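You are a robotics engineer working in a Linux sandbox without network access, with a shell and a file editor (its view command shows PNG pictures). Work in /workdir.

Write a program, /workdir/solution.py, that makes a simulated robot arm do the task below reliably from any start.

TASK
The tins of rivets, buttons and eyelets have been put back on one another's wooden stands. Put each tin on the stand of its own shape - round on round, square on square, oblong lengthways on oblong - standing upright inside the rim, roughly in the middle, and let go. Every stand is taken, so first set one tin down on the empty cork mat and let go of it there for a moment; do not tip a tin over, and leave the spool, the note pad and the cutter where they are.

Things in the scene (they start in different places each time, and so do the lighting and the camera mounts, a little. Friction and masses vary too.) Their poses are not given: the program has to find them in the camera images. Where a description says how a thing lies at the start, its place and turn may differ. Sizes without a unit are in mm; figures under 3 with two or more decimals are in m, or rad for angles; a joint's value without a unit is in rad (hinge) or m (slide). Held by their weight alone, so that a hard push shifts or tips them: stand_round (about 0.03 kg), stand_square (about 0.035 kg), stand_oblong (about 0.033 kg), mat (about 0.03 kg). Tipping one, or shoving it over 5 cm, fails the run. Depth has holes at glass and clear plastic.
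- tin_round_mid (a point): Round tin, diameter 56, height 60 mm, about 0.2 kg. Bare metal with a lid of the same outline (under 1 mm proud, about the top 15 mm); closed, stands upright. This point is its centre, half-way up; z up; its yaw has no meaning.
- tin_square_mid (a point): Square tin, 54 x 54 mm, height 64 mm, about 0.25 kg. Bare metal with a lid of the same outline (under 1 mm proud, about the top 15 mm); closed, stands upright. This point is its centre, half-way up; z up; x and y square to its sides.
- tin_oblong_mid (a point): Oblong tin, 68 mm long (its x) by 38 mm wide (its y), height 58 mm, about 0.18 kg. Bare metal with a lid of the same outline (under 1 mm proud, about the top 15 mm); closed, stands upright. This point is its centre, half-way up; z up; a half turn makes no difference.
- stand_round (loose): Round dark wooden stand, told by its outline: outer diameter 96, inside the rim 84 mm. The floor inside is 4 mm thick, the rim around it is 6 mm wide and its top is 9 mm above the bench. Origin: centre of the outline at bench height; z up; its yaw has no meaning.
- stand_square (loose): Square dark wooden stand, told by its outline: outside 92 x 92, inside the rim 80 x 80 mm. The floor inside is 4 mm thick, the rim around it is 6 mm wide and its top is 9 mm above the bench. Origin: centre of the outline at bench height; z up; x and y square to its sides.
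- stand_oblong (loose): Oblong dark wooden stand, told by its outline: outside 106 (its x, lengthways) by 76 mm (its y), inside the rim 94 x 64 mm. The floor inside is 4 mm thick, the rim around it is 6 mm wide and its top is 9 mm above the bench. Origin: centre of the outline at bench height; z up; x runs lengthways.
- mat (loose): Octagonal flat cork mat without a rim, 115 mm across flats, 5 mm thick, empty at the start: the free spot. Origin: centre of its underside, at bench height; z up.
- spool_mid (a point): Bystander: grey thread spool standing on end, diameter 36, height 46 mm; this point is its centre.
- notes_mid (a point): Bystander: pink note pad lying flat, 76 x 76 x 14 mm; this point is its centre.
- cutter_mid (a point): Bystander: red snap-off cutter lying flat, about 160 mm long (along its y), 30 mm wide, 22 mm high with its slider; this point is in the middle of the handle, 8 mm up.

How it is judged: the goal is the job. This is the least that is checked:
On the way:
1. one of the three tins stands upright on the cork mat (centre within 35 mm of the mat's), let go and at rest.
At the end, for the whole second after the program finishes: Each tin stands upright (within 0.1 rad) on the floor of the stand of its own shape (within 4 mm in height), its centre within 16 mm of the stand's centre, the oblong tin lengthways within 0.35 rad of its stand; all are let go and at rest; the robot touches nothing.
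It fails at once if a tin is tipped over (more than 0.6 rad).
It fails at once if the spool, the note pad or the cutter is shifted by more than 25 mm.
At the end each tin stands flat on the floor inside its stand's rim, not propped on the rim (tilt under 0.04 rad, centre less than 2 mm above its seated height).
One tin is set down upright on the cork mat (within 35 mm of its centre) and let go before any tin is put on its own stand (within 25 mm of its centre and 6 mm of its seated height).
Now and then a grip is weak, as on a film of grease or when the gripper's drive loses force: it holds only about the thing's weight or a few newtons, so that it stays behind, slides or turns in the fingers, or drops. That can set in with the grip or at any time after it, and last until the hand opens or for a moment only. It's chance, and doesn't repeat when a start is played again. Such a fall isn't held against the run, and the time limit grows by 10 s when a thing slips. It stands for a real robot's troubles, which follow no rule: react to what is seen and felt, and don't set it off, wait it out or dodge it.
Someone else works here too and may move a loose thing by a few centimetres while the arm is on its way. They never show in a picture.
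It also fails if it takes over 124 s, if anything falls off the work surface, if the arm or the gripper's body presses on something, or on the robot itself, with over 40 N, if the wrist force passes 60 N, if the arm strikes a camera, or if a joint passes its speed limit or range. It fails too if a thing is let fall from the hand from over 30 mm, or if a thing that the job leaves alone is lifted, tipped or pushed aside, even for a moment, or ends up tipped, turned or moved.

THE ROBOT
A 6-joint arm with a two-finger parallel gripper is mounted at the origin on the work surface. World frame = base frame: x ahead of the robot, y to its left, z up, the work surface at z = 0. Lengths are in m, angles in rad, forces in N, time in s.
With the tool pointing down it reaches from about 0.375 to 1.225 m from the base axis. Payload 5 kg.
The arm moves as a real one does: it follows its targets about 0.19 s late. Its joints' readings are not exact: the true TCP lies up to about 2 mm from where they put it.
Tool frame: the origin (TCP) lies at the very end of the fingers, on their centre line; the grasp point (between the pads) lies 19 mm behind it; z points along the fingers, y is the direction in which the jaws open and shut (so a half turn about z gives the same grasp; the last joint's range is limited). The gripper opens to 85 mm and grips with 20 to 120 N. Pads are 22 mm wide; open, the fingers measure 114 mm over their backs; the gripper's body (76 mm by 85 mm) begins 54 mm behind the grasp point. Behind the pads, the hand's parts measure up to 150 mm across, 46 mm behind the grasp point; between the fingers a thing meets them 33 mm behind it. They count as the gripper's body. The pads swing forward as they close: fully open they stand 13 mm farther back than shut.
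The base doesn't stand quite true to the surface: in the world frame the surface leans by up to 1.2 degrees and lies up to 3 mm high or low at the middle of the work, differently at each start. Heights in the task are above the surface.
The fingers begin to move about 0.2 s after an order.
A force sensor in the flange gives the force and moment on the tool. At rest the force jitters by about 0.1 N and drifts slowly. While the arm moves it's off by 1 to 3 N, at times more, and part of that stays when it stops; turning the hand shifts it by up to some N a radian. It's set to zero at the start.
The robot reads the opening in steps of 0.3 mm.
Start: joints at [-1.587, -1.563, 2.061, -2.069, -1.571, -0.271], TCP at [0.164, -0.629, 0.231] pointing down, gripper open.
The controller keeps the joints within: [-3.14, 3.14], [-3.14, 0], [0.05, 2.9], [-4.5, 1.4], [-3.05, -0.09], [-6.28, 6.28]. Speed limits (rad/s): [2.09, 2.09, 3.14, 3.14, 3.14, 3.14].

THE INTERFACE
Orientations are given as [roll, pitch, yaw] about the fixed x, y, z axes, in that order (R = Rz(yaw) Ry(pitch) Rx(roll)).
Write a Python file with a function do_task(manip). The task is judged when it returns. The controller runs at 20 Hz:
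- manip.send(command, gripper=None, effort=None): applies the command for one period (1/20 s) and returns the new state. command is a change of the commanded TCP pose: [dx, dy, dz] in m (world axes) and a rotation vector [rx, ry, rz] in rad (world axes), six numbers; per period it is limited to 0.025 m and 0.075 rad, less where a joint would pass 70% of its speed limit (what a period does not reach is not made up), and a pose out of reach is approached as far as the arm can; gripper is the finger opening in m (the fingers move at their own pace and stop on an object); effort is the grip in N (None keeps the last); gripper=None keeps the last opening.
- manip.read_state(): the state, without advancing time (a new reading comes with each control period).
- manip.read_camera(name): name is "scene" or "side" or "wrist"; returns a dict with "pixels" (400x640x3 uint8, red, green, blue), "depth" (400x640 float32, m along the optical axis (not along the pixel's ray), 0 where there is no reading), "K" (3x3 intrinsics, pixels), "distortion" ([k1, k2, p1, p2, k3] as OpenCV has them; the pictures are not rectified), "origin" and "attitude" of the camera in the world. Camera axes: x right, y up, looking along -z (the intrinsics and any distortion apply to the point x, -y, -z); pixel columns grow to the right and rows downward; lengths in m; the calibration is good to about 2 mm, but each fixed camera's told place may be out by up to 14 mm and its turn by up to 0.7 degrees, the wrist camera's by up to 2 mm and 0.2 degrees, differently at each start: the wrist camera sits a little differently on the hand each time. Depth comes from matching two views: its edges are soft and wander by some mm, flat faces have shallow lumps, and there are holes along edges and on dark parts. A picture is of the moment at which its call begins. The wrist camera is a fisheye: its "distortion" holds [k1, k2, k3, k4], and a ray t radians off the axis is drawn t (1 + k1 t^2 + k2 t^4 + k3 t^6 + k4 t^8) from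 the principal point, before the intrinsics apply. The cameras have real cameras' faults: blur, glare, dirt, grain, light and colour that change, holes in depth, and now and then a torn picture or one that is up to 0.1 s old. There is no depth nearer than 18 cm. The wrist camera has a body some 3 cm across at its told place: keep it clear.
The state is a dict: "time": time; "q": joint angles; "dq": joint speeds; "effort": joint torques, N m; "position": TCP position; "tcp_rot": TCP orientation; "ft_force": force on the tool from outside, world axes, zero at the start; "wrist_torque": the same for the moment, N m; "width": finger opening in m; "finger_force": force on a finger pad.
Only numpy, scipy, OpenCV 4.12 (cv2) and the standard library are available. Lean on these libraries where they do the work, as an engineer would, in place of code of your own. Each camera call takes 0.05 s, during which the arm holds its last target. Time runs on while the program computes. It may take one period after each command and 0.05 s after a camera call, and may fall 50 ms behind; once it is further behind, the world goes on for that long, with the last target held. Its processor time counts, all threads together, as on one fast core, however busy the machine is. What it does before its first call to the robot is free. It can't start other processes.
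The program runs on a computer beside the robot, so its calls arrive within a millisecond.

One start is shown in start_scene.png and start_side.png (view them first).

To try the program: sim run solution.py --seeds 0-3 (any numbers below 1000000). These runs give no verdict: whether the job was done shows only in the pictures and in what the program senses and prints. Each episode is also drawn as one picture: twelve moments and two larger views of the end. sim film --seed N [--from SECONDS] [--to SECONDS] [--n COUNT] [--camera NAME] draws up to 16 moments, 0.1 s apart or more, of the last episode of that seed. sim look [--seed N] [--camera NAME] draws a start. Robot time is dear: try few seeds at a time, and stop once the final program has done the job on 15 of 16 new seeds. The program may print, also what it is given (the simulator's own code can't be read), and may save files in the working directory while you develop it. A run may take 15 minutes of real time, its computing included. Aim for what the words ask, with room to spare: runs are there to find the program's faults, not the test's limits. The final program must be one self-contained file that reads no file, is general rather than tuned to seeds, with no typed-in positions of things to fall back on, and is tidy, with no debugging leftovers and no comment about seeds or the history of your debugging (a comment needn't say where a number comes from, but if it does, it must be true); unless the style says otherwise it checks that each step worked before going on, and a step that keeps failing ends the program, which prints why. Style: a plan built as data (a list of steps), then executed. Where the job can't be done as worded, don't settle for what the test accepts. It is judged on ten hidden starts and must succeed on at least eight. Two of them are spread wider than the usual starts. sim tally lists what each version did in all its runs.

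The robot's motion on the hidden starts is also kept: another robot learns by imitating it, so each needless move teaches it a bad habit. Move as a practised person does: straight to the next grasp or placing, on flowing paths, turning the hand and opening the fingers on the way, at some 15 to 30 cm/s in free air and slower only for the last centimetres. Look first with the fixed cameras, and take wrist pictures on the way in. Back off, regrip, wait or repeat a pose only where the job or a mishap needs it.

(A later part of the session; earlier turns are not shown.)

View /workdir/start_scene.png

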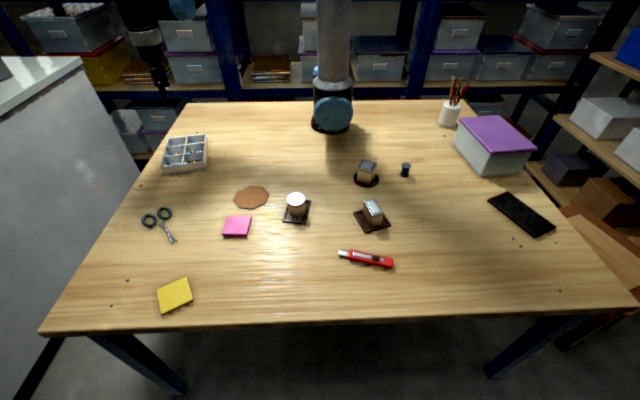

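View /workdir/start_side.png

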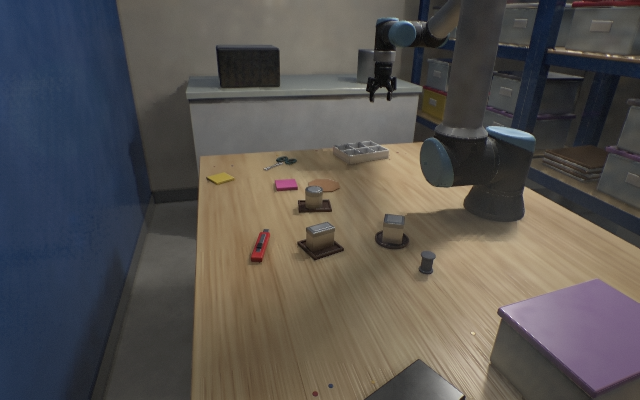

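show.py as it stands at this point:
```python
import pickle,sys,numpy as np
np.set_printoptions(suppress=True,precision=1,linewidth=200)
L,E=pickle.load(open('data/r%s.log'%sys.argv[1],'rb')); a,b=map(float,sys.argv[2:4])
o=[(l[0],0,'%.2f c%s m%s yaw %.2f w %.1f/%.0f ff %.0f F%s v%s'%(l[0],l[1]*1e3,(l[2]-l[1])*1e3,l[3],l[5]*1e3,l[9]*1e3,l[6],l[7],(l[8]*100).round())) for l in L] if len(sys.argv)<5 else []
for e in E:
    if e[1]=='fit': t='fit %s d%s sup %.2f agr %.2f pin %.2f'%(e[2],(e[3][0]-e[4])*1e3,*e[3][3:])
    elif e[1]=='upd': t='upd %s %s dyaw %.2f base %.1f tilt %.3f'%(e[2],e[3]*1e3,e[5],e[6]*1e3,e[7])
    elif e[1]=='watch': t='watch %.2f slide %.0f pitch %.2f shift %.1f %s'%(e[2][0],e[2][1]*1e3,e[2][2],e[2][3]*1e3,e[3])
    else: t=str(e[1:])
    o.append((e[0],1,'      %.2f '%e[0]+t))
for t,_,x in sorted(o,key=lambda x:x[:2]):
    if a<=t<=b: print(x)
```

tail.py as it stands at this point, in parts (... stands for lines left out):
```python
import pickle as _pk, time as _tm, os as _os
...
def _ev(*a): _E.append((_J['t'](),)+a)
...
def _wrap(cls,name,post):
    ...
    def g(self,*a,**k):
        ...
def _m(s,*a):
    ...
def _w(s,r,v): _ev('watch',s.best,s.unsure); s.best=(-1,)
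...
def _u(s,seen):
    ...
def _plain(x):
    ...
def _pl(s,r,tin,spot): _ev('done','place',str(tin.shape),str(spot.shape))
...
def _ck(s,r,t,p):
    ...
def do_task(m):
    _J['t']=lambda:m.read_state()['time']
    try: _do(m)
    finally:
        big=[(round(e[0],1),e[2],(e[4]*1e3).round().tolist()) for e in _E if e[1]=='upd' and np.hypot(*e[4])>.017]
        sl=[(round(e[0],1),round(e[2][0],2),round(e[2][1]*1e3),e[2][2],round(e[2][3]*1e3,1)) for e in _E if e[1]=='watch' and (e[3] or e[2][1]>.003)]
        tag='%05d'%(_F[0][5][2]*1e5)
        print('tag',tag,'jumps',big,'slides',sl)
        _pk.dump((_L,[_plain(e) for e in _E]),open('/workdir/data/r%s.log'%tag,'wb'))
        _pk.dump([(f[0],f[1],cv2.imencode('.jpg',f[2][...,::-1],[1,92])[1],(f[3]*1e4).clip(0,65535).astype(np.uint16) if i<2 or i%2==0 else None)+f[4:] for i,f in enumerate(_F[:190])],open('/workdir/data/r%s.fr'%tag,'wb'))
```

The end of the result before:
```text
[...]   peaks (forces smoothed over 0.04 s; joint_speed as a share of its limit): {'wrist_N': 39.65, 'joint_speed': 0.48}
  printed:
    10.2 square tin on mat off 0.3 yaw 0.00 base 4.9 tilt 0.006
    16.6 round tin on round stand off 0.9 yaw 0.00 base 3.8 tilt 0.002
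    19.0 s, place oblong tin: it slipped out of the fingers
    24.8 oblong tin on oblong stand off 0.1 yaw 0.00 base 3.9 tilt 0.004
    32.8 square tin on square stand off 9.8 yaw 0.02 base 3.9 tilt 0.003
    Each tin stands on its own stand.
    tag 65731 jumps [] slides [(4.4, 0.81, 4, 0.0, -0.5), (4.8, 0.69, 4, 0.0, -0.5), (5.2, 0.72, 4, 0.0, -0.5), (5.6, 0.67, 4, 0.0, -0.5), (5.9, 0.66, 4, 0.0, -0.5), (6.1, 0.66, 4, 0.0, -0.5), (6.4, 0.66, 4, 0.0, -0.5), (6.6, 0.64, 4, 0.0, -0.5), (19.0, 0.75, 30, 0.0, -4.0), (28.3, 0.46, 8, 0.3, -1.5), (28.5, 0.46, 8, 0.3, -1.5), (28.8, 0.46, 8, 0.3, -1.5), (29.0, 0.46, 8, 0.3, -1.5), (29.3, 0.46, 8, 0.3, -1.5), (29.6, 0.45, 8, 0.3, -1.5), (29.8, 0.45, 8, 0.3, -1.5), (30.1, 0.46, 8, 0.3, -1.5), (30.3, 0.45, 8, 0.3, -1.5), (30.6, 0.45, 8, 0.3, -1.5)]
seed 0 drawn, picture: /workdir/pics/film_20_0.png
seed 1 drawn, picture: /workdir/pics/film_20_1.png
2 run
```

```bash
cd /workdir; python3 show.py 71470 0 14.5
```

```bash
cd /workdir; cat > fr.py <<'E'
import pickle,sys,cv2,numpy as np
ims=[]
for spec in sys.argv[1:]:
    tag,a,b=spec.split(':')
    for f in pickle.load(open('data/r%s.fr'%tag,'rb')):
        if float(a)<=f[0]<=float(b):
            im=cv2.imdecode(f[2],1); cv2.putText(im,'%s %.2f z%.0f'%(tag,f[0],f[7]['position'][2]*1e3),(85,25),0,.7,(0,0,255),2); ims.append(cv2.resize(im[:,80:],None,fx=.7,fy=.7,interpolation=cv2.INTER_AREA))
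while len(ims)%5: ims.append(ims[0]*0)
cv2.imwrite('pics/f.png',np.vstack([np.hstack(ims[i:i+5]) for i in range(0,len(ims),5)]))
E
python3 fr.py 71470:9.2:10.9 71470:22.3:24.2 65731:3.8:4.9 65731:18:19.1 65731:27.3:28.6;  python3 show.py 65731 17.8 19.5;python3 show.py 65731 27.3 28.6
```

View /workdir/pics/f.png

```text
      0.10 fit round tin d[-1.6 -4.6] sup 0.46 agr 0.46 pin 0.19
      0.10 fit round tin d[ 2.6 15. ] sup 0.14 agr 0.14 pin 0.05
      0.10 fit square tin d[-2.9 -0.6] sup 0.43 agr 0.43 pin 0.19
      0.10 fit square tin d[ 4.9 12.4] sup 0.16 agr 0.16 pin 0.05
      0.10 fit oblong tin d[-3.7 -3. ] sup 0.52 agr 0.52 pin 0.20
      0.10 fit oblong tin d[ 1.8 12. ] sup 0.27 agr 0.27 pin 0.09
      0.10 fit round stand d[ -7.2 -13.3] sup 0.53 agr 0.67 pin 0.20
      0.10 fit round stand d[-0.6 -7.7] sup 0.35 agr 0.51 pin 0.13
      0.10 fit square stand d[ -7.4 -13.5] sup 0.76 agr 0.90 pin 0.29
      0.10 fit square stand d[ 0.8 -8.3] sup 0.44 agr 0.73 pin 0.21
      0.15 fit oblong stand d[-15.7 -11.1] sup 0.47 agr 0.56 pin 0.23
      0.15 fit oblong stand d[-8.5 -3.5] sup 0.35 agr 0.50 pin 0.17
      0.15 fit round tin d[-7.2  5.3] sup 0.52 agr 0.52 pin 0.24
      0.15 fit round tin d[-6.3  6.3] sup 0.41 agr 0.41 pin 0.18
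      0.15 fit square tin d[-6.3  6. ] sup 0.40 agr 0.40 pin 0.19
      0.15 fit square tin d[-5.8  7.1] sup 0.28 agr 0.28 pin 0.10
      0.15 fit oblong tin d[-4.1 -1.4] sup 0.25 agr 0.25 pin 0.11
      0.15 fit oblong tin d[-14.3   7.9] sup 0.24 agr 0.24 pin 0.09
      0.15 fit round stand d[ 4.9 -0.9] sup 0.28 agr 0.37 pin 0.11
      0.15 fit round stand d[-3.7 -1.5] sup 0.32 agr 0.42 pin 0.14
      0.20 fit square stand d[-2.8 -8.7] sup 0.38 agr 0.48 pin 0.17
      0.20 fit square stand d[-4.6 -0.7] sup 0.36 agr 0.45 pin 0.14
      0.20 fit oblong stand d[-4.8  1.8] sup 0.53 agr 0.78 pin 0.20
      0.20 fit oblong stand d[-0.2  6.4] sup 0.71 agr 0.86 pin 0.29
      0.20 fit round tin d[-8.   1.3] sup 0.48 agr 0.48 pin 0.23
      0.20 fit round tin d[-8.5 -5.7] sup 0.28 agr 0.28 pin 0.10
      0.20 fit square tin d[-9.2 -0.2] sup 0.50 agr 0.50 pin 0.25
      0.20 fit square tin d[-4.1 -3.2] sup 0.29 agr 0.29 pin 0.10
      0.20 fit oblong tin d[-0.   2.9] sup 0.34 agr 0.34 pin 0.16
      0.25 fit oblong tin d[-1.7 -2.7] sup 0.33 agr 0.33 pin 0.07
      0.25 fit round stand d[-10.3  -3. ] sup 0.57 agr 0.86 pin 0.24
      0.25 fit round stand d[-1.6  0.2] sup 0.55 agr 0.76 pin 0.23
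      0.25 fit square stand d[-11.4  -3.2] sup 0.41 agr 0.57 pin 0.14
      0.25 fit square stand d[-1.4  0.4] sup 0.41 agr 0.53 pin 0.12
      0.25 fit oblong stand d[-14.6   4. ] sup 0.33 agr 0.50 pin 0.17
      0.25 fit oblong stand d[-11.2   0.2] sup 0.28 agr 0.40 pin 0.13
      0.38 fit mat d[ 22.5 -50.2] sup 0.80 agr 0.80 pin 0.40
      0.38 fit mat d[-0.1  0. ] sup 0.84 agr 0.84 pin 0.42
      0.38 fit mat d[4.3 7. ] sup 0.81 agr 0.81 pin 0.40
      0.44 fit mat d[ 27.  -42.9] sup 0.77 agr 0.77 pin 0.38
      0.44 fit mat d[-4.5 -7.3] sup 0.84 agr 0.84 pin 0.42
      0.44 fit mat d[-0.2 -0.3] sup 0.81 agr 0.81 pin 0.40
0.54 c[ 165.5 -627.3  228.2] m[-1.6 -1.3  3.5] yaw -1.31 w 85.4/70 ff 0 F[-0.1  0.   0. ] v[ 3.  4. -6.]
0.59 c[ 168.9 -623.7  225. ] m[-4.7 -4.4  6.9] yaw -1.28 w 85.4/70 ff 0 F[-0.7  0.2 -0.1] v[ 7.  7. -6.]
0.64 c[ 174.  -618.4  221.8] m[-9.  -8.8  9.4] yaw -1.25 w 85.4/70 ff 0 F[-0.7  0.1  1.1] v[10. 11. -6.]
0.69 c[ 180.7 -611.3  218.7] m[-14.1 -14.   10.8] yaw -1.21 w 85.4/70 ff 0 F[-2.2 -0.1  0.3] v[14. 14. -6.]
0.74 c[ 189.1 -602.4  215.5] m[-19.7 -19.8  11.6] yaw -1.16 w 79.8/70 ff 0 F[-2.9 -1.3  0. ] v[17. 18. -6.]
0.79 c[ 198.8 -592.3  212.5] m[-25.  -25.4  11.9] yaw -1.12 w 73.2/70 ff 0 F[-2.1 -0.3 -0.5] v[19. 20. -6.]
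0.84 c[ 208.4 -582.1  209.4] m[-28.9 -29.7  12. ] yaw -1.07 w 70.1/70 ff 0 F[-1.9 -1.9 -0.1] v[19. 20. -6.]
0.89 c[ 218.1 -572.   206.3] m[-31.4 -32.6  12. ] yaw -1.03 w 70.1/70 ff 0 F[-2.2 -1.3 -1.9] v[19. 20. -6.]
0.94 c[ 227.7 -561.8  203.2] m[-32.9 -34.5  11.9] yaw -0.98 w 70.1/70 ff 0 F[-2.3 -2.  -0.9] v[19. 20. -6.]
0.99 c[ 237.4 -551.7  200.1] m[-33.7 -35.7  11.7] yaw -0.93 w 70.1/70 ff 0 F[-1.6  0.4 -0.9] v[19. 20. -6.]
1.04 c[ 247.  -541.5  197. ] m[-34.2 -36.4  11.6] yaw -0.89 w 70.1/70 ff 0 F[-1.7  0.7  0.6] v[19. 20. -6.]
1.09 c[ 256.7 -531.4  193.9] m[-34.5 -36.9  11.6] yaw -0.84 w 70.1/70 ff 0 F[-2.2 -0.2 -0. ] v[19. 20. -6.]
1.14 c[ 266.3 -521.2  190.8] m[-34.7 -37.2  11.5] yaw -0.80 w 70.1/70 ff 0 F[-1.8  0.6  0.1] v[19. 20. -6.]
1.19 c[ 276.  -511.1  187.7] m[-34.7 -37.4  11.5] yaw -0.75 w 70.1/70 ff 0 F[-1.8 -0.2 -0.3] v[19. 20. -6.]
1.24 c[ 285.6 -500.9  184.7] m[-34.8 -37.5  11.5] yaw -0.71 w 70.1/70 ff 0 F[-3.7  0.9 -0.1] v[19. 20. -6.]
1.29 c[ 295.3 -490.8  181.6] m[-34.8 -37.6  11.4] yaw -0.66 w 70.1/70 ff 0 F[-4.3 -1.2 -0.1] v[19. 20. -6.]
1.34 c[ 304.9 -480.6  178.5] m[-34.8 -37.6  11.4] yaw -0.61 w 70.1/70 ff 0 F[-3.7  0.2 -1.9] v[19. 20. -6.]
1.39 c[ 314.5 -470.5  175.4] m[-34.8 -37.7  11.4] yaw -0.57 w 70.1/70 ff 0 F[-3.1  1.  -0.8] v[19. 20. -6.]
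1.44 c[ 324.2 -460.3  172.3] m[-34.8 -37.7  11.4] yaw -0.52 w 70.1/70 ff 0 F[-2.8 -2.  -0.2] v[19. 20. -6.]
1.49 c[ 333.8 -450.2  169.2] m[-34.8 -37.7  11.4] yaw -0.48 w 70.1/70 ff 0 F[-2.7  0.4  0.2] v[19. 20. -6.]
1.54 c[ 343.5 -440.1  166.1] m[-34.8 -37.7  11.4] yaw -0.43 w 70.1/70 ff 0 F[-4.2  0.5 -0.3] v[19. 20. -6.]
1.59 c[ 353.1 -429.9  163. ] m[-34.8 -37.8  11.4] yaw -0.39 w 70.1/70 ff 0 F[-4.5  0.7  0.6] v[19. 20. -6.]
1.64 c[ 362.8 -419.8  159.9] m[-34.8 -37.8  11.4] yaw -0.34 w 70.1/70 ff 0 F[-2.9 -0.6  2.2] v[19. 20. -6.]
1.69 c[ 372.4 -409.6  156.9] m[-34.8 -37.8  11.4] yaw -0.30 w 70.1/70 ff 0 F[-4.4 -1.7 -0.9] v[19. 20. -6.]
1.74 c[ 382.1 -399.5  153.8] m[-34.8 -37.8  11.4] yaw -0.25 w 70.1/70 ff 0 F[-3.4 -0.5  0. ] v[19. 20. -6.]
1.79 c[ 391.7 -389.3  150.7] m[-34.8 -37.8  11.4] yaw -0.21 w 70.1/70 ff 0 F[-5.8 -0.6 -1.1] v[19. 20. -6.]
1.84 c[ 401.4 -379.2  147.6] m[-34.8 -37.9  11.4] yaw -0.16 w 70.1/70 ff 0 F[-4.5 -1.5 -0.5] v[19. 20. -6.]
1.94 c[ 415.8 -364.   143. ] m[-29.6 -32.5   9.7] yaw -0.10 w 70.1/70 ff 0 F[-3.9 -2.5 -0.4] v[19. 20. -6.]
      1.94 fit oblong tin d[ 2.3 -2.8] sup 0.71 agr 0.71 pin 0.35
      1.94 upd oblong tin [ 463.3 -319.2] dyaw 0.03 base 4.1 tilt 0.003
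      1.94 fit square stand d[ 1.8 -3. ] sup 0.42 agr 0.67 pin 0.17
      1.94 upd square stand [ 463.2 -327.3] dyaw 0.02 base 0.0 tilt 0.000
1.99 c[ 429.6 -351.   132.2] m[-33.4 -34.7  17.7] yaw -0.03 w 70.1/70 ff 0 F[-3.2  0.2 -0.5] v[ 18.  17. -14.]
2.04 c[ 437. -344.  125.] m[-32.2 -32.5  21.9] yaw 0.02 w 70.1/70 ff 0 F[-4.4 -1.8  0.5] v[ 15.  14. -14.]
2.09 c[ 443.4 -338.   117.8] m[-29.6 -29.7  24.6] yaw 0.06 w 70.1/70 ff 0 F[-5.1 -1.6  0.4] v[ 13.  12. -14.]
2.19 c[ 451.5 -330.4  107. ] m[-20.8 -20.9  22.6] yaw 0.12 w 70.1/70 ff 0 F[-6.1 -2.4  0.7] v[ 11.  10. -14.]
      2.19 fit oblong tin d[ 0.6 -0.4] sup 0.67 agr 0.67 pin 0.30
      2.19 upd oblong tin [ 463.9 -319.7] dyaw -0.03 base 4.2 tilt 0.020
      2.19 fit square stand d[ 0.8 -1.2] sup 0.39 agr 0.64 pin 0.16
      2.19 upd square stand [ 464.  -328.5] dyaw -0.02 base 0.0 tilt 0.000
2.24 c[ 457.3 -325.1   96.2] m[-19.4 -19.   26.2] yaw 0.16 w 70.1/70 ff 0 F[-3.7 -2.3 -0.6] v[  8.   7. -14.]
2.29 c[ 459.8 -322.9   89. ] m[-16.2 -15.5  26.9] yaw 0.18 w 70.1/70 ff 0 F[-4.9 -1.8  1. ] v[  5.   4. -14.]
2.34 c[ 461.5 -321.4   81.1] m[-12.8 -12.3  28. ] yaw 0.20 w 70.1/70 ff 0 F[-4.5 -1.6 -0.1] v[  3.   3. -16.]
2.44 c[ 463.1 -319.9   69.1] m[-6.7 -6.7 24.7] yaw 0.21 w 70.1/70 ff 0 F[-5.1 -1.8 -0.4] v[  2.   2. -16.]
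      2.44 fit square stand d[-0.3 -3.3] sup 0.55 agr 0.68 pin 0.23
      2.44 upd square stand [ 463.4 -331.2] dyaw -0.00 base 0.0 tilt 0.000
2.49 c[ 463.5 -319.5   57.1] m[-4.7 -4.7 28.6] yaw 0.22 w 70.1/70 ff 0 F[-6.1 -3.1 -2.1] v[  1.   1. -16.]
2.54 c[ 463.6 -319.5   50.2] m[-3.  -3.  28.3] yaw 0.22 w 70.1/70 ff 0 F[-7.  -3.   0.8] v[  0.   0. -14.]
2.59 c[ 463.6 -319.5   44.3] m[-1.8 -1.9 26.7] yaw 0.22 w 70.1/70 ff 0 F[-6.3 -3.1  0. ] v[  0.   0. -12.]
2.64 c[ 463.6 -319.5   39.3] m[-1.  -1.3 24.1] yaw 0.22 w 70.1/70 ff 0 F[-5.1 -3.3 -0.2] v[  0.   0. -10.]
2.69 c[ 463.6 -319.5   35.2] m[-0.6 -0.8 21.1] yaw 0.22 w 70.1/70 ff 0 F[-6.3 -3.5 -0.5] v[ 0.  0. -8.]
2.74 c[ 463.6 -319.5   31.9] m[-0.3 -0.5 18. ] yaw 0.22 w 70.1/70 ff 0 F[-5.4 -2.3 -1.4] v[ 0.  0. -7.]
2.79 c[ 463.6 -319.5   29.5] m[-0.2 -0.3 14.9] yaw 0.22 w 70.1/70 ff 0 F[-5.3 -2.9 -0.8] v[ 0.  0. -5.]
2.84 c[ 463.6 -319.5   27.7] m[-0.1 -0.1 11.9] yaw 0.22 w 70.1/70 ff 0 F[-5.8 -3.7 -0.4] v[ 0.  0. -4.]
2.89 c[ 463.6 -319.5   26.5] m[-0.1 -0.   9.2] yaw 0.22 w 70.1/0 ff 0 F[-5.4 -4.   0.1] v[ 0.  0. -2.]
2.94 c[ 463.6 -319.5   25.8] m[-0.1 -0.   6.8] yaw 0.22 w 70.1/0 ff 0 F[-4.5 -2.7 -0. ] v[ 0.  0. -1.]
2.99 c[ 463.6 -319.5   25.5] m[-0.1  0.   4.8] yaw 0.22 w 70.1/0 ff 0 F[-5.9 -3.6 -0.4] v[ 0.  0. -1.]
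3.04 c[ 463.6 -319.5   25.3] m[-0.1  0.   3.2] yaw 0.22 w 70.1/0 ff 0 F[-5.4 -2.9  0.1] v[ 0.  0. -0.]
3.09 c[ 463.6 -319.5   25.3] m[-0.1  0.   2. ] yaw 0.22 w 64.2/0 ff 0 F[-5.1 -2.6 -0.3] v[ 0.  0. -0.]
3.14 c[ 463.6 -319.5   25.2] m[-0.1  0.   1.2] yaw 0.22 w 56.9/0 ff 0 F[-5.3 -3.9 -0.3] v[ 0.  0. -0.]
3.19 c[ 463.6 -319.5   25.2] m[-0.   0.   0.8] yaw 0.22 w 49.6/0 ff 0 F[-5.3 -4.  -0.2] v[ 0.  0. -0.]
3.24 c[ 463.6 -319.5   25.2] m[-0.   0.   0.4] yaw 0.22 w 42.0/0 ff 3 F[-6.6  1.2  6. ] v[ 0.  0. -0.]
3.29 c[ 463.6 -319.5   25.2] m[ 0.1 -0.1  0.4] yaw 0.22 w 37.8/0 ff 21 F[-5.3 -3.1  1.1] v[ 0.  0. -0.]
3.39 c[ 463.6 -319.5   25.2] m[ 0.2 -0.2  0.4] yaw 0.22 w 37.8/0 ff 22 F[-7.3 -1.6  8.9] v[0. 0. 0.]
      3.39 ('done', 'pick', 'oblong tin', np.float64(0.021362355571857016), 0.037822999999999996)
3.44 c[ 463.6 -319.5   32.3] m[ 0.2 -0.2 -6.7] yaw 0.22 w 37.8/0 ff 22 F[-7.5 -1.4  9.3] v[0. 0. 9.]
3.49 c[ 463.6 -319.5   40.2] m[  0.   -0.1 -14.3] yaw 0.22 w 37.8/0 ff 21 F[-6.2 -2.9 -3.1] v[ 0.  0. 16.]
3.54 c[ 463.6 -319.5   51.2] m[ -0.2   0.2 -23.3] yaw 0.22 w 37.8/0 ff 21 F[-5.6 -3.2 -4.5] v[ 0.  0. 22.]
3.59 c[ 464.5 -317.2   62.2] m[ -1.2  -2.  -30. ] yaw 0.22 w 37.8/0 ff 21 F[-5.9 -2.6 -4.1] v[ 2.  5. 22.]
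3.64 c[ 466.4 -312.6   73.2] m[ -2.9  -6.3 -34.4] yaw 0.22 w 37.8/0 ff 21 F[-6.6 -3.8 -5. ] v[ 4.  9. 22.]
3.69 c[ 469.1 -305.8   84.2] m[ -5.2 -12.4 -37.1] yaw 0.22 w 37.8/0 ff 21 F[-6.4 -4.8 -3.1] v[ 6. 14. 22.]
3.79 c[ 475.4 -290.5   98.4] m[ -8.5 -21.6 -31.5] yaw 0.22 w 37.8/0 ff 21 F[-6.8 -6.7 -2.8] v[ 8. 20. 19.]
      3.79 watch 0.76 slide 0 pitch 0.00 shift 0.0 False
3.84 c[ 480.7 -277.4  108.5] m[-11.  -28.5 -31.1] yaw 0.22 w 37.8/0 ff 21 F[-4.8 -2.6  0. ] v[ 7. 17. 14.]
3.89 c[ 483.4 -270.9  112.8] m[-10.9 -28.6 -26.5] yaw 0.22 w 37.8/0 ff 21 F[-5.7 -4.5 -2.8] v[ 5. 13.  9.]
3.94 c[ 487.  -262.1  115.7] m[-11.5 -29.9 -21.4] yaw 0.22 w 37.8/0 ff 21 F[-6.3 -3.  -2.8] v[ 7. 18.  6.]
3.99 c[ 491.5 -251.   117.5] m[-12.8 -33.1 -16.2] yaw 0.22 w 37.8/0 ff 21 F[-6.4 -2.7 -0.1] v[ 9. 22.  4.]
4.04 c[ 496.7 -238.   118.5] m[-14.7 -37.9 -11.7] yaw 0.22 w 37.8/0 ff 21 F[-6.2 -4.3 -0.4] v[11. 26.  2.]
4.09 c[ 502. -225.  119.] m[-16.2 -41.6  -8. ] yaw 0.22 w 37.8/0 ff 21 F[-5.9 -4.8 -1. ] v[11. 26.  1.]
4.19 c[ 509.9 -205.6  119.3] m[-15.  -38.8  -3.3] yaw 0.22 w 37.8/0 ff 21 F[-5.6 -6.5 -1.3] v[11. 26.  0.]
      4.19 watch 0.72 slide 0 pitch 0.00 shift 0.0 False
4.24 c[ 517.8 -186.1  119.4] m[-17.8 -45.5  -2. ] yaw 0.22 w 37.8/0 ff 21 F[-4.5 -2.5 -0.5] v[11. 26.  0.]
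4.29 c[ 523.1 -173.2  119.4] m[-18.5 -47.1  -1.1] yaw 0.22 w 37.8/0 ff 21 F[-6.7 -4.6 -1.6] v[11. 26.  0.]
4.34 c[ 528.4 -160.2  119.4] m[-18.8 -47.9  -0.6] yaw 0.22 w 37.8/0 ff 21 F[-6.8 -4.8 -2.9] v[11. 26.  0.]
4.39 c[ 533.7 -147.2  119.4] m[-18.8 -48.1  -0.4] yaw 0.22 w 37.8/0 ff 21 F[-6.8 -2.6 -2.1] v[11. 26.  0.]
4.44 c[ 539.  -134.3  119.4] m[-18.8 -48.1  -0.2] yaw 0.22 w 37.8/0 ff 21 F[-5.7 -4.5 -2. ] v[11. 26.  0.]
4.49 c[ 544.2 -121.3  119.4] m[-18.8 -48.   -0.1] yaw 0.22 w 37.8/0 ff 21 F[-5.3 -3.  -2.4] v[11. 26.  0.]
4.59 c[ 552.1 -101.9  119.4] m[-16.  -41.1  -0.1] yaw 0.22 w 37.8/0 ff 21 F[-5.8 -4.8 -3. ] v[11. 26.  0.]
      4.59 watch 0.58 slide 0 pitch 0.00 shift 0.0 False
      4.59 fit mat d[ 0.7 -5.5] sup 0.51 agr 0.54 pin 0.22
      4.59 upd mat [575.3 -52.1] dyaw -0.02 base 0.0 tilt 0.000
4.64 c[559.3 -86.4 112.3] m[-17.4 -42.8   6.8] yaw 0.22 w 37.8/0 ff 21 F[-3.6 -1.6 -2.4] v[10. 21. -9.]
4.69 c[563.1 -78.2 104.4] m[-16.4 -39.5  14. ] yaw 0.22 w 37.8/0 ff 21 F[-6.7 -5.1 -0. ] v[  8.  16. -16.]
4.74 c[566.4 -71.3  96.4] m[-14.6 -35.2  19.8] yaw 0.22 w 37.8/0 ff 21 F[-5.2 -4.4 -0.3] v[  6.  14. -16.]
4.84 c[570.3 -62.8  84.4] m[ -9.8 -24.   21.8] yaw 0.22 w 37.8/0 ff 21 F[-5.8 -3.8 -0.2] v[  5.  11. -16.]
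      4.90 watch 0.49 slide -2 pitch 0.00 shift 1.0 False
      4.90 fit mat d[ 1.1 -0.5] sup 0.25 agr 0.27 pin 0.09
4.95 c[573.  -57.1  72.4] m[ -6.6 -14.4  20.6] yaw 0.22 w 37.8/0 ff 21 F[-4.9 -2.1 -3.3] v[  4.   8. -16.]
5.00 c[574.  -54.9  64.4] m[ -5.9 -12.6  24.7] yaw 0.22 w 37.8/0 ff 21 F[-5.6 -4.2 -0.7] v[  2.   4. -16.]
5.10 c[575.  -52.8  53.7] m[-3.3 -7.8 23.1] yaw 0.22 w 37.8/0 ff 21 F[-7.  -3.  -1.7] v[  1.   3. -14.]
      5.10 watch 0.54 slide 0 pitch 0.00 shift 0.0 False
      5.10 fit mat d[0.3 0.8] sup 0.43 agr 0.71 pin 0.20
      5.10 upd mat [575.6 -51.3] dyaw 0.00 base 0.0 tilt 0.000
5.15 c[575.4 -51.9  45.2] m[-2.6 -6.  24.1] yaw 0.22 w 37.8/0 ff 21 F[-7.7 -3.5 -3.7] v[  1.   1. -11.]
5.20 c[575.4 -51.8  40.9] m[-1.9 -4.  21.9] yaw 0.22 w 37.8/0 ff 21 F[-5.6 -4.  -2.5] v[ 0.  0. -9.]
5.25 c[575.4 -51.7  37.5] m[-1.2 -2.6 19.1] yaw 0.22 w 37.8/0 ff 21 F[-5.7 -5.1 -1.6] v[ 0.  0. -7.]
5.35 c[575.4 -51.7  33.6] m[-0.6 -0.9 12.1] yaw 0.22 w 37.8/0 ff 21 F[-5.5 -3.1 -0.8] v[ 0.  0. -5.]
      5.40 watch 0.47 slide -2 pitch 0.00 shift 1.0 False
      5.40 fit mat d[-0.8 -0.4] sup 0.16 agr 0.28 pin 0.05
5.45 c[575.4 -51.7  32.8] m[-0.4 -0.3  5.5] yaw 0.22 w 37.8/0 ff 21 F[-5.9 -3.6 -2. ] v[ 0.  0. -1.]
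5.50 c[575.4 -51.7  32.3] m[-0.4 -0.1  4. ] yaw 0.22 w 37.8/0 ff 21 F[-6.  -3.7 -2.3] v[ 0.  0. -1.]
5.55 c[575.4 -51.7  31.7] m[-0.3 -0.   3.1] yaw 0.22 w 37.8/0 ff 21 F[-5.5 -3.1 -1.2] v[ 0.  0. -1.]
5.60 c[575.4 -51.7  31.2] m[-0.2  0.   2.6] yaw 0.22 w 37.8/0 ff 21 F[-6.1 -3.2 -1.6] v[ 0.  0. -1.]
5.65 c[575.4 -51.7  30.6] m[-0.2  0.   2.3] yaw 0.22 w 37.8/0 ff 21 F[-6.2 -3.2 -1.5] v[ 0.  0. -1.]
5.70 c[575.4 -51.7  30.1] m[-0.2  0.   2.2] yaw 0.22 w 37.8/0 ff 21 F[-5.8 -3.7 -1.8] v[ 0.  0. -1.]
5.75 c[575.4 -51.7  29.5] m[-0.1  0.   2.1] yaw 0.22 w 37.8/0 ff 21 F[-5.3 -3.7 -1.4] v[ 0.  0. -1.]
5.80 c[575.4 -51.7  29. ] m[-0.1  0.   2. ] yaw 0.22 w 37.8/0 ff 21 F[-5.6 -3.2 -1.7] v[ 0.  0. -1.]
5.85 c[575.4 -51.7  28.4] m[-0.1  0.   2. ] yaw 0.22 w 37.8/0 ff 21 F[-5.5 -3.1 -1.9] v[ 0.  0. -1.]
5.90 c[575.4 -51.7  27.9] m[-0.1  0.   2. ] yaw 0.22 w 37.8/0 ff 21 F[-5.5 -3.8 -1.3] v[ 0.  0. -1.]
5.95 c[575.4 -51.7  27.3] m[-0.1  0.   1.9] yaw 0.22 w 37.8/0 ff 21 F[-5.  -3.6 -1.7] v[ 0.  0. -1.]
6.00 c[575.4 -51.7  26.8] m[-0.1  0.   1.9] yaw 0.22 w 37.8/0 ff 21 F[-5.  -3.  -1.3] v[ 0.  0. -1.]
6.05 c[575.4 -51.7  26.2] m[-0.1  0.1  1.9] yaw 0.22 w 37.8/0 ff 21 F[-5.8 -3.1 -1.5] v[ 0.  0. -1.]
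6.10 c[575.4 -51.7  25.7] m[-0.1  0.   1.9] yaw 0.22 w 37.8/0 ff 21 F[-5.5 -2.5 -1.8] v[ 0.  0. -1.]
6.15 c[575.4 -51.7  25.1] m[-0.1  0.   1.9] yaw 0.22 w 37.8/0 ff 21 F[-5.5 -2.9 -1.7] v[ 0.  0. -1.]
6.20 c[575.4 -51.7  24.6] m[-0.1  0.   1.9] yaw 0.22 w 37.8/0 ff 23 F[-13.5  -1.1  18.5] v[ 0.  0. -1.]
< truncated lines 168-200 >
...in d[ 8.7 -2.3] sup 0.44 agr 0.78 pin 0.21
      7.55 upd square tin [ 586.1 -202.1] dyaw -0.00 base 4.3 tilt 0.009
      7.55 fit round stand d[ 3.9 -4.4] sup 0.36 agr 0.61 pin 0.16
      7.55 upd round stand [ 584.6 -205.6] dyaw 0.00 base 0.0 tilt 0.000
7.60 c[ 581.6 -195.9  138. ] m[-4.1 21.9  5.8] yaw 0.86 w 82.2/85 ff 0 F[-5.2 -6.5 -0.8] v[ 6. -8. -9.]
7.65 c[ 583.4 -198.4  130.1] m[-5.5 17.7 13.6] yaw 0.88 w 85.0/85 ff 0 F[-7.1 -6.6  0.9] v[  4.  -5. -16.]
7.70 c[ 584.6 -200.1  122.1] m[-5.4 13.7 19.7] yaw 0.90 w 85.0/85 ff 0 F[-5.9 -5.5  0.2] v[  2.  -3. -16.]
7.80 c[ 585.7 -201.6  110.1] m[-3.3  6.9 22. ] yaw 0.92 w 85.0/85 ff 0 F[-5.1 -6.   1.6] v[  1.  -2. -16.]
      7.80 fit square tin d[ 0.5 -0.1] sup 0.56 agr 0.75 pin 0.22
      7.80 upd square tin [ 586.5 -202.2] dyaw 0.02 base 4.3 tilt 0.008
      7.80 fit round stand d[1.3 0. ] sup 0.44 agr 0.66 pin 0.18
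      7.80 upd round stand [ 585.9 -205.6] dyaw 0.00 base 0.0 tilt 0.000
7.85 c[ 586.2 -202.1   98.1] m[-2.6  4.7 26.9] yaw 0.94 w 85.0/85 ff 0 F[-4.1 -6.6 -0.3] v[  1.  -1. -16.]
7.90 c[ 586.3 -202.1   90.1] m[-1.8  3.  28.3] yaw 0.94 w 85.0/85 ff 0 F[-5.1 -5.4  1.5] v[  0.  -0. -16.]
7.95 c[ 586.3 -202.1   82.1] m[-1.   1.7 29.1] yaw 0.95 w 85.0/85 ff 0 F[-6.  -6.3  1.4] v[  0.  -0. -16.]
8.05 c[ 586.3 -202.2   70.1] m[-0.2  0.5 25. ] yaw 0.95 w 85.0/85 ff 0 F[-5.4 -5.9 -0.1] v[  0.  -0. -16.]
      8.05 fit round stand d[ 1.1 -0.1] sup 0.41 agr 0.65 pin 0.18
      8.05 upd round stand [ 586.3 -205.7] dyaw 0.00 base 0.0 tilt 0.000
8.10 c[ 586.3 -202.2   58.6] m[-0.   0.2 28.2] yaw 0.95 w 85.0/85 ff 0 F[-4.9 -6.4 -0.6] v[  0.  -0. -15.]
8.15 c[ 586.3 -202.2   52.3] m[-0.   0.1 27.1] yaw 0.95 w 85.0/85 ff 0 F[-6.2 -7.5  0.4] v[  0.  -0. -12.]
8.20 c[ 586.3 -202.2   47. ] m[ 0.2 -0.  25. ] yaw 0.95 w 85.0/85 ff 0 F[-6.1 -6.2  0.8] v[  0.  -0. -11.]
8.25 c[ 586.3 -202.2   42.6] m[ 0.2 -0.  22.1] yaw 0.95 w 85.0/85 ff 0 F[-5.1 -7.5 -0.1] v[ 0. -0. -9.]
8.30 c[ 586.3 -202.2   39.1] m[ 0.1 -0.  19. ] yaw 0.95 w 85.0/85 ff 0 F[-4.7 -7.  -0.2] v[ 0. -0. -7.]
8.35 c[ 586.3 -202.2   36.3] m[ 0.1 -0.  15.8] yaw 0.95 w 85.0/85 ff 0 F[-5.9 -7.8  0. ] v[ 0. -0. -5.]
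8.40 c[ 586.3 -202.2   34.3] m[-0.   0.  12.8] yaw 0.95 w 85.0/85 ff 0 F[-5.6 -6.6  0.4] v[ 0. -0. -4.]
8.45 c[ 586.3 -202.2   33. ] m[-0.   0.  10.1] yaw 0.95 w 85.0/0 ff 0 F[-5.8 -6.5  0.2] v[ 0. -0. -3.]
8.50 c[ 586.3 -202.2   32.1] m[-0.1  0.   7.5] yaw 0.95 w 85.0/0 ff 0 F[-4.9 -6.1 -0.3] v[ 0. -0. -2.]
8.55 c[ 586.3 -202.2   31.7] m[-0.1  0.   5.4] yaw 0.95 w 85.0/0 ff 0 F[-5.2 -6.4 -0.4] v[ 0. -0. -1.]
8.60 c[ 586.3 -202.2   31.5] m[-0.1  0.   3.6] yaw 0.95 w 85.0/0 ff 0 F[-4.9 -7.3 -0.7] v[ 0. -0. -0.]
8.65 c[ 586.3 -202.2   31.4] m[-0.1  0.   2.3] yaw 0.95 w 79.5/0 ff 0 F[-5.4 -7.5 -0.4] v[ 0. -0. -0.]
8.70 c[ 586.3 -202.2   31.3] m[-0.1  0.   1.5] yaw 0.95 w 72.9/0 ff 0 F[-5.4 -6.9  0.2] v[ 0. -0. -0.]
8.75 c[ 586.3 -202.2   31.3] m[-0.1  0.   0.9] yaw 0.95 w 65.9/0 ff 0 F[-4.9 -6.4 -0.1] v[ 0. -0. -0.]
8.80 c[ 586.3 -202.2   31.3] m[-0.   0.   0.5] yaw 0.95 w 58.6/0 ff 0 F[-4.9 -6.6 -0.1] v[ 0. -0. -0.]
8.85 c[ 586.3 -202.2   31.3] m[ 0.1 -0.1  0.5] yaw 0.95 w 53.8/0 ff 22 F[-3.4 -7.6  0.4] v[ 0. -0. -0.]
8.95 c[ 586.3 -202.2   31.3] m[ 0.2 -0.2  0.4] yaw 0.95 w 53.8/0 ff 24 F[-7.9 -5.2  9.1] v[0. 0. 0.]
      8.95 ('done', 'pick', 'square tin', np.float64(0.027412490081786173), 0.053785)
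9.00 c[ 586.3 -202.2   38.4] m[ 0.3 -0.2 -6.7] yaw 0.95 w 53.8/0 ff 24 F[-7.9 -5.3  9.6] v[0. 0. 9.]
9.05 c[ 586.3 -202.2   46.3] m[  0.1  -0.1 -14.2] yaw 0.95 w 53.8/0 ff 22 F[-5.8 -7.  -3.8] v[ 0.  0. 16.]
9.10 c[ 586.3 -202.2   57.3] m[ -0.3   0.2 -23.3] yaw 0.95 w 53.8/0 ff 22 F[-5.8 -6.6 -4.5] v[ 0.  0. 22.]
9.15 c[ 584.6 -203.9   66.8] m[  1.2   2.  -28.5] yaw 0.94 w 53.8/0 ff 22 F[-4.7 -6.2 -4. ] v[-3. -4. 19.]
9.20 c[ 581.2 -207.5   74.5] m[  4.6   5.4 -29.8] yaw 0.92 w 53.8/0 ff 22 F[-4.7 -7.1 -4.1] v[-7. -7. 15.]
9.25 c[ 576.2 -212.8   80.6] m[  9.1   9.9 -28.1] yaw 0.88 w 53.8/0 ff 22 F[-4.3 -6.1 -2.7] v[-10. -11.  12.]
9.35 c[ 564.8 -224.8   87.4] m[ 16.   16.6 -19.3] yaw 0.82 w 53.8/0 ff 22 F[-2.5 -4.5 -3. ] v[-15. -16.   9.]
      9.35 watch 0.86 slide 0 pitch 0.00 shift 0.0 False
9.40 c[ 550.3 -240.    90.9] m[ 25.9  26.7 -16. ] yaw 0.75 w 53.8/0 ff 22 F[-7.2 -7.4 -0. ] v[-19. -20.   5.]
9.45 c[ 540.6 -250.1   91.8] m[ 30.4  31.3 -11.6] yaw 0.70 w 53.8/0 ff 22 F[-3.  -4.2 -0.8] v[-19. -20.   2.]
9.50 c[ 531.  -260.3   92.1] m[33.  33.9 -7.9] yaw 0.65 w 53.8/0 ff 22 F[-5.2 -4.6 -1.5] v[-19. -20.   1.]
9.55 c[ 521.3 -270.4   92.3] m[34.2 35.3 -5.2] yaw 0.61 w 53.8/0 ff 22 F[-4.6 -4.9 -2.7] v[-19. -20.   0.]
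9.65 c[ 506.8 -285.6   92.4] m[30.2 30.8 -1.9] yaw 0.54 w 53.8/0 ff 22 F[-3.2 -5.8 -1.6] v[-19. -20.   0.]
      9.65 watch 0.73 slide 0 pitch 0.00 shift 0.0 False
      9.65 fit square stand d[-56. -56.] sup 0.00 agr 0.00 pin 0.00
9.70 c[ 494.1 -299.    92.4] m[33.  33.7 -1.2] yaw 0.47 w 53.8/0 ff 22 F[-6.6 -6.5 -2.7] v[-17. -18.   0.]
9.75 c[ 487.2 -306.2   92.4] m[31.3 32.  -0.7] yaw 0.42 w 53.8/0 ff 22 F[-5.2 -5.4 -2.3] v[-14. -14.   0.]
9.80 c[ 481.3 -312.4   92.4] m[28.5 29.2 -0.4] yaw 0.38 w 53.8/0 ff 22 F[-5.5 -4.6 -1.6] v[-12. -12.   0.]
9.90 c[ 473.9 -320.1   92.4] m[19.9 20.3 -0.2] yaw 0.33 w 53.8/0 ff 22 F[-6.9 -3.4 -3. ] v[-10. -10.   0.]
      9.90 watch 0.59 slide -2 pitch 0.00 shift 1.0 False
      9.90 fit square stand d[ -3.8 -24. ] sup 0.00 agr 0.08 pin 0.00
9.95 c[ 468.7 -325.6   90.8] m[18.2 18.7  1.4] yaw 0.29 w 53.8/0 ff 22 F[-7.4 -5.  -3.2] v[-7. -7. -2.]
10.00 c[ 466.6 -327.9   87.2] m[15.  15.3  4.8] yaw 0.27 w 53.8/0 ff 22 F[-6.1 -2.8 -3.1] v[-4. -4. -7.]
10.05 c[ 465.1 -329.4   84.5] m[11.8 12.   7. ] yaw 0.25 w 53.8/0 ff 22 F[-6.1 -2.6 -2. ] v[-3. -3. -6.]
10.15 c[ 463.8 -330.8   81.4] m[6.2 6.3 6.5] yaw 0.24 w 53.8/0 ff 22 F[-5.6 -2.8 -2.5] v[-2. -2. -4.]
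      10.22 watch 0.49 slide 4 pitch -0.15 shift -5.5 True
      10.22 fit square stand d[0.3 1. ] sup 0.36 agr 0.69 pin 0.17
      10.22 upd square stand [ 463.7 -330.3] dyaw -0.00 base 0.0 tilt 0.000
10.27 c[ 463.6 -330.7   74.7] m[2.1 2.1 8.8] yaw 0.23 w 53.8/0 ff 22 F[-6.4 -4.2 -3.1] v[-0.  0. -9.]
10.32 c[ 463.6 -330.7   71.6] m[ 1.3  1.2 10.5] yaw 0.23 w 53.8/0 ff 22 F[-5.8 -4.2 -1. ] v[-0.  0. -6.]
10.42 c[ 463.6 -330.7   68.1] m[0.5 0.4 8.6] yaw 0.23 w 53.8/0 ff 22 F[-5.7 -3.2 -1.4] v[-0.  0. -5.]
      10.51 watch 0.45 slide 4 pitch -0.15 shift -5.5 True
      10.51 fit square stand d[ 0.6 -0.4] sup 0.35 agr 0.64 pin 0.17
      10.51 upd square stand [ 464.1 -331.2] dyaw 0.02 base 0.0 tilt 0.000
10.56 c[ 463.8 -330.9   66.2] m[-0.3  0.5  3.9] yaw 0.24 w 53.8/0 ff 22 F[-5.7 -3.3 -2.2] v[ 0. -0. -2.]
10.66 c[ 463.8 -331.    64.9] m[-0.3  0.3  3.1] yaw 0.24 w 53.8/0 ff 22 F[-4.8 -4.3 -1.6] v[ 0. -0. -2.]
      10.75 watch 0.45 slide 12 pitch -0.30 shift -12.0 True
      10.75 fit square stand d[ 0.1 -0.5] sup 0.35 agr 0.63 pin 0.16
      10.75 upd square stand [ 464.  -331.4] dyaw 0.01 base 0.0 tilt 0.000
10.80 c[ 466.5 -330.5   63.5] m[-2.8 -0.3  2. ] yaw 0.25 w 53.8/0 ff 22 F[-6.1 -3.6 -2. ] v[ 4.  1. -2.]
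10.90 c[ 467.4 -330.3   62.2] m[-2.7 -0.3  2.3] yaw 0.25 w 53.8/0 ff 22 F[-5.5 -3.5 -2. ] v[ 1.  0. -2.]
      10.97 watch 0.45 slide 12 pitch -0.30 shift -12.0 True
      10.97 fit square stand d[-0. -0.] sup 0.35 agr 0.64 pin 0.17
      10.97 upd square stand [ 463.9 -331.2] dyaw 0.00 base 0.0 tilt 0.000
11.03 c[ 467.6 -330.3   60.8] m[-1.1 -0.   2. ] yaw 0.25 w 53.8/0 ff 22 F[-5.5 -3.7 -2.5] v[ 0.  0. -2.]
11.07 c[ 467.6 -330.3   59.9] m[-0.7  0.   2.5] yaw 0.25 w 53.8/0 ff 22 F[-6.1 -3.4 -2.8] v[ 0.  0. -2.]
11.18 c[ 467.6 -330.3   58.6] m[-0.3  0.1  2.5] yaw 0.25 w 53.8/0 ff 22 F[-6.6 -3.6 -2.6] v[ 0.  0. -2.]
      11.25 watch 0.45 slide 12 pitch -0.30 shift -12.0 True
      11.25 fit square stand d[ 0.1 -0. ] sup 0.35 agr 0.66 pin 0.16
      11.25 upd square stand [ 464.  -331.2] dyaw -0.01 base 0.0 tilt 0.000
11.30 c[ 467.6 -330.3   57.2] m[-0.2  0.2  2. ] yaw 0.25 w 53.8/0 ff 22 F[-6.6 -3.8 -2.4] v[ 0. -0. -2.]
11.35 c[ 467.6 -330.3   56.3] m[-0.2  0.2  2.5] yaw 0.24 w 53.8/0 ff 22 F[-6.7 -3.4 -2.3] v[ 0. -0. -2.]
11.45 c[ 467.6 -330.3   55. ] m[-0.1  0.1  2.5] yaw 0.24 w 53.8/0 ff 22 F[-5.9 -3.7 -2.7] v[ 0. -0. -2.]
      11.53 watch 0.45 slide 12 pitch -0.30 shift -12.0 True
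      11.53 fit square stand d[ 0.1 -0.2] sup 0.33 agr 0.64 pin 0.15
      11.53 upd square stand [ 464.1 -331.4] dyaw 0.00 base 0.0 tilt 0.000
11.57 c[ 467.7 -330.4   53.6] m[-0.2  0.2  2. ] yaw 0.24 w 53.8/0 ff 22 F[-5.6 -3.2 -2.3] v[ 0. -0. -2.]
11.62 c[ 467.7 -330.4   52.7] m[-0.2  0.2  2.5] yaw 0.24 w 53.8/0 ff 22 F[-6.  -3.3 -1.6] v[ 0. -0. -2.]
11.68 c[ 467.7 -330.4   51.8] m[-0.1  0.2  2.8] yaw 0.24 w 53.8/0 ff 22 F[-5.8 -3.9 -1.8] v[ 0. -0. -2.]
11.72 c[ 467.7 -330.4   50.9] m[-0.1  0.2  3. ] yaw 0.24 w 53.8/0 ff 22 F[-5.2 -3.7 -1.7] v[ 0. -0. -2.]
11.78 c[ 467.7 -330.4   50. ] m[-0.1  0.1  3.1] yaw 0.24 w 53.8/0 ff 22 F[-5.4 -3.7 -1.9] v[ 0. -0. -2.]
11.82 c[ 467.7 -330.4   49.1] m[-0.1  0.1  3.1] yaw 0.24 w 53.8/0 ff 22 F[-5.6 -3.5 -2. ] v[ 0. -0. -2.]
11.88 c[ 467.7 -330.4   48.2] m[-0.1  0.1  3.1] yaw 0.24 w 53.8/0 ff 22 F[-5.6 -3.8 -2.5] v[ 0. -0. -2.]
11.93 c[ 467.7 -330.4   47.3] m[-0.1  0.1  3.1] yaw 0.24 w 53.8/0 ff 22 F[-4.9 -3.6 -2. ] v[ 0. -0. -2.]
11.97 c[ 467.7 -330.4   46.4] m[-0.1  0.1  3.2] yaw 0.24 w 53.8/0 ff 22 F[-5.2 -3.9 -2.5] v[ 0. -0. -2.]
12.03 c[ 467.7 -330.4   45.5] m[-0.1  0.1  3.2] yaw 0.24 w 53.8/0 ff 22 F[-5.6 -4.2 -2.7] v[ 0. -0. -2.]
12.07 c[ 467.7 -330.4   44.6] m[-0.1  0.1  3.2] yaw 0.24 w 53.8/0 ff 22 F[-5.4 -3.3 -2.4] v[ 0. -0. -2.]
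12.12 c[ 467.7 -330.4   43.7] m[-0.1  0.1  3.2] yaw 0.24 w 53.8/0 ff 22 F[-5.2 -3.7 -2.1] v[ 0. -0. -2.]
12.18 c[ 467.7 -330.4   42.8] m[-0.1  0.1  3.2] yaw 0.24 w 53.8/0 ff 22 F[-5.6 -3.6 -2.7] v[ 0. -0. -2.]
12.22 c[ 467.7 -330.4   41.9] m[-0.1  0.1  3.2] yaw 0.24 w 53.8/0 ff 22 F[-5.8 -3.1 -2. ] v[ 0. -0. -2.]
12.28 c[ 467.7 -330.4   41. ] m[-0.1  0.1  3.2] yaw 0.24 w 53.8/0 ff 22 F[-6.4 -2.7 -2.2] v[ 0. -0. -2.]
12.32 c[ 467.7 -330.4   40.1] m[-0.1  0.1  3.2] yaw 0.24 w 53.8/0 ff 22 F[-6.2 -2.5 -1.9] v[ 0. -0. -2.]
12.38 c[ 467.7 -330.4   39.2] m[-0.1  0.1  3.2] yaw 0.24 w 53.8/0 ff 22 F[-6.2 -3.  -1.8] v[ 0. -0. -2.]
12.43 c[ 467.7 -330.4   38.3] m[-0.1  0.1  3.2] yaw 0.24 w 53.8/0 ff 22 F[-6.  -3.1 -2.4] v[ 0. -0. -2.]
12.47 c[ 467.7 -330.4   37.4] m[-0.1  0.1  3.2] yaw 0.24 w 53.8/0 ff 22 F[-5.7 -3.2 -1.7] v[ 0. -0. -2.]
12.53 c[ 467.7 -330.4   36.5] m[-0.1  0.1  3.2] yaw 0.24 w 53.8/0 ff 22 F[-5.4 -2.9 -2.2] v[ 0. -0. -2.]
12.57 c[ 467.7 -330.4   35.6] m[-0.1  0.1  3.2] yaw 0.24 w 53.8/0 ff 22 F[-5.3 -2.8 -1.9] v[ 0. -0. -2.]
12.62 c[ 467.7 -330.4   34.7] m[-0.1  0.1  3.2] yaw 0.24 w 53.8/0 ff 22 F[-5.7 -3.2 -2.2] v[ 0. -0. -2.]
12.68 c[ 467.7 -330.4   33.8] m[-0.1  0.1  3.2] yaw 0.24 w 53.8/0 ff 22 F[-5.7 -3.5 -2.4] v[ 0. -0. -2.]
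12.72 c[ 467.7 -330.4   32.9] m[-0.1  0.1  3.2] yaw 0.24 w 53.8/0 ff 22 F[-5.6 -3.3 -1.9] v[ 0. -0. -2.]
12.78 c[ 467.7 -330.4   32. ] m[-0.1  0.1  3.2] yaw 0.24 w 53.8/0 ff 22 F[-5.3 -2.7 -2.3] v[ 0. -0. -2.]
12.82 c[ 467.7 -330.4   31.1] m[-0.1  0.1  3.2] yaw 0.24 w 53.8/0 ff 22 F[-5.1 -3.3 -2.1] v[ 0. -0. -2.]
12.88 c[ 467.7 -330.4   30.2] m[-0.1  0.1  3.2] yaw 0.24 w 53.8/0 ff 22 F[-5.7 -3.5 -1.9] v[ 0. -0. -2.]
12.93 c[ 467.7 -330.4   29.3] m[-0.1  0.1  3.2] yaw 0.24 w 53.8/0 ff 22 F[-5.5 -4.  -2.1] v[ 0. -0. -2.]
12.97 c[ 467.7 -330.4   28.4] m[-0.1  0.1  3.2] yaw 0.24 w 53.8/0 ff 26 F[-10.6   3.4  28.5] v[ 0. -0. -2.]
13.03 c[ 467.7 -330.4   32. ] m[ 0.4 -0.5 -0.6] yaw 0.24 w 53.8/0 ff 27 F[-12.4   4.1  40.9] v[0. 0. 0.]
      13.03 ('halt',)
13.07 c[ 467.7 -330.4   32. ] m[ 0.8 -0.9 -0.6] yaw 0.24 w 53.8/85 ff 27 F[-9.8  2.5 33.1] v[0. 0. 0.]
13.12 c[ 467.7 -330.4   32. ] m[ 0.7 -0.9 -0.4] yaw 0.24 w 53.8/85 ff 23 F[-3.5 -5.3  6.7] v[0. 0. 0.]
13.18 c[ 467.7 -330.4   32. ] m[ 0.4 -0.6 -0.3] yaw 0.24 w 53.8/85 ff 23 F[-5.  -4.1  2.2] v[0. 0. 0.]
13.22 c[ 467.7 -330.4   32. ] m[ 0.2 -0.3 -0.3] yaw 0.24 w 53.8/85 ff 22 F[-5.5 -4.1 -0.6] v[0. 0. 0.]
13.28 c[ 467.7 -330.4   32. ] m[ 0.1 -0.1 -0.3] yaw 0.24 w 59.7/85 ff 0 F[-5.9 -3.8 -0.4] v[0. 0. 0.]
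13.32 c[ 467.7 -330.4   32. ] m[ 0.  -0.  -0.2] yaw 0.24 w 66.6/85 ff 0 F[-6.  -4.1 -0.1] v[0. 0. 0.]
      13.32 ('done', 'place', 'square tin', 'square stand')
13.38 c[ 467.7 -330.4   35.1] m[ 0.  -0.  -3.3] yaw 0.24 w 73.6/85 ff 0 F[-5.9 -3.9 -0.1] v[0. 0. 6.]
13.43 c[ 467.7 -330.4   41.4] m[-0.   0.  -9.3] yaw 0.24 w 80.2/85 ff 0 F[-6.1 -3.4 -0.4] v[ 0.  0. 13.]
13.47 c[ 467.7 -330.4   50.9] m[ -0.1   0.1 -17.6] yaw 0.24 w 84.7/85 ff 0 F[-6.5 -3.3 -0.9] v[ 0.  0. 19.]
13.53 c[ 467.7 -330.4   61.9] m[ -0.2   0.2 -25.6] yaw 0.24 w 85.0/85 ff 0 F[-6.3 -2.5 -1.8] v[ 0.  0. 22.]
13.57 c[ 467.7 -330.4   72.9] m[ -0.2   0.2 -31.5] yaw 0.24 w 85.0/85 ff 0 F[-5.4 -3.9 -2.2] v[ 0.  0. 22.]
13.62 c[ 468.  -328.    83.9] m[ -0.5  -2.3 -35.3] yaw 0.24 w 85.0/85 ff 0 F[-6.3 -3.9 -2.6] v[ 1.  5. 22.]
13.68 c[ 468.8 -323.1   94.9] m[ -1.   -7.1 -37.6] yaw 0.24 w 85.0/85 ff 0 F[-5.3 -3.7 -0.6] v[ 1. 10. 22.]
13.72 c[ 469.8 -315.8  105.9] m[ -1.9 -13.6 -38.9] yaw 0.24 w 85.0/85 ff 0 F[-6.6 -3.6 -1.2] v[ 2. 15. 22.]
13.78 c[ 471.3 -306.1  116. ] m[ -2.8 -21.1 -38.7] yaw 0.24 w 85.0/85 ff 0 F[-6.2 -4.9  1.1] v[ 3. 19. 20.]
13.82 c[ 473.1 -294.   124.4] m[ -3.9 -29.2 -36.5] yaw 0.24 w 85.0/85 ff 0 F[-7.3 -5.1 -1.1] v[ 4. 24. 17.]
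13.88 c[ 475.1 -280.6  130.9] m[ -4.9 -36.6 -32.5] yaw 0.24 w 85.0/85 ff 0 F[-6.8 -4.2 -0.5] v[ 4. 27. 13.]
13.93 c[ 477.1 -266.8  136. ] m[ -5.5 -42.2 -27.9] yaw 0.24 w 85.0/85 ff 0 F[-6.8 -6.1  0.5] v[ 4. 28. 10.]
13.97 c[ 479.2 -252.9  139.7] m[ -6.  -45.9 -22.9] yaw 0.24 w 85.0/85 ff 0 F[-7.5 -4.6  3.5] v[ 4. 28.  7.]
14.07 c[ 482.3 -232.2  143.4] m[ -5.2 -42.  -13. ] yaw 0.24 w 85.0/85 ff 0 F[-5.3 -4.3  1.9] v[ 4. 28.  5.]
      14.07 fit square tin d[4.  0.9] sup 0.42 agr 0.71 pin 0.19
      14.07 upd square tin [ 468.6 -330.8] dyaw -0.03 base 4.3 tilt 0.013
      14.07 fit square stand d[-0.3  1.5] sup 0.42 agr 0.70 pin 0.21
      14.07 upd square stand [ 463.7 -329.8] dyaw -0.01 base 0.0 tilt 0.000
      14.07 ('done', 'check', 'square tin')
14.12 c[ 485.4 -211.4  144.7] m[ -6.3 -49.   -9.4] yaw 0.24 w 85.0/85 ff 0 F[-5.2 -0.9  1. ] v[ 4. 28.  2.]
14.18 c[ 487.4 -197.5  144.9] m[ -6.6 -50.5  -6.1] yaw 0.24 w 85.0/85 ff 0 F[-6.5 -3.9  0.8] v[ 4. 28.  0.]
14.22 c[ 489.5 -183.7  145. ] m[ -6.7 -51.2  -3.7] yaw 0.24 w 85.0/85 ff 0 F[-5.5 -3.2  0.3] v[ 4. 28.  0.]
14.28 c[ 491.5 -169.9  145. ] m[ -6.7 -51.3  -2.1] yaw 0.24 w 85.0/85 ff 0 F[-5.6 -4.9 -0.1] v[ 4. 28.  0.]
14.32 c[ 493.6 -156.   145. ] m[ -6.7 -51.2  -1.2] yaw 0.24 w 85.0/85 ff 0 F[-5.7 -3.4 -0.5] v[ 4. 28.  0.]
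14.38 c[ 495.6 -142.2  145. ] m[ -6.7 -51.1  -0.6] yaw 0.24 w 85.0/85 ff 0 F[-5.5 -5.4  0.7] v[ 4. 28.  0.]
14.43 c[ 497.7 -128.3  145. ] m[ -6.7 -51.   -0.3] yaw 0.24 w 85.0/85 ff 0 F[-6.6 -3.9 -0.8] v[ 4. 28.  0.]
14.47 c[ 499.8 -114.5  145. ] m[ -6.7 -51.   -0.1] yaw 0.24 w 85.0/85 ff 0 F[-5.6 -3.7  0.2] v[ 4. 28.  0.]
```

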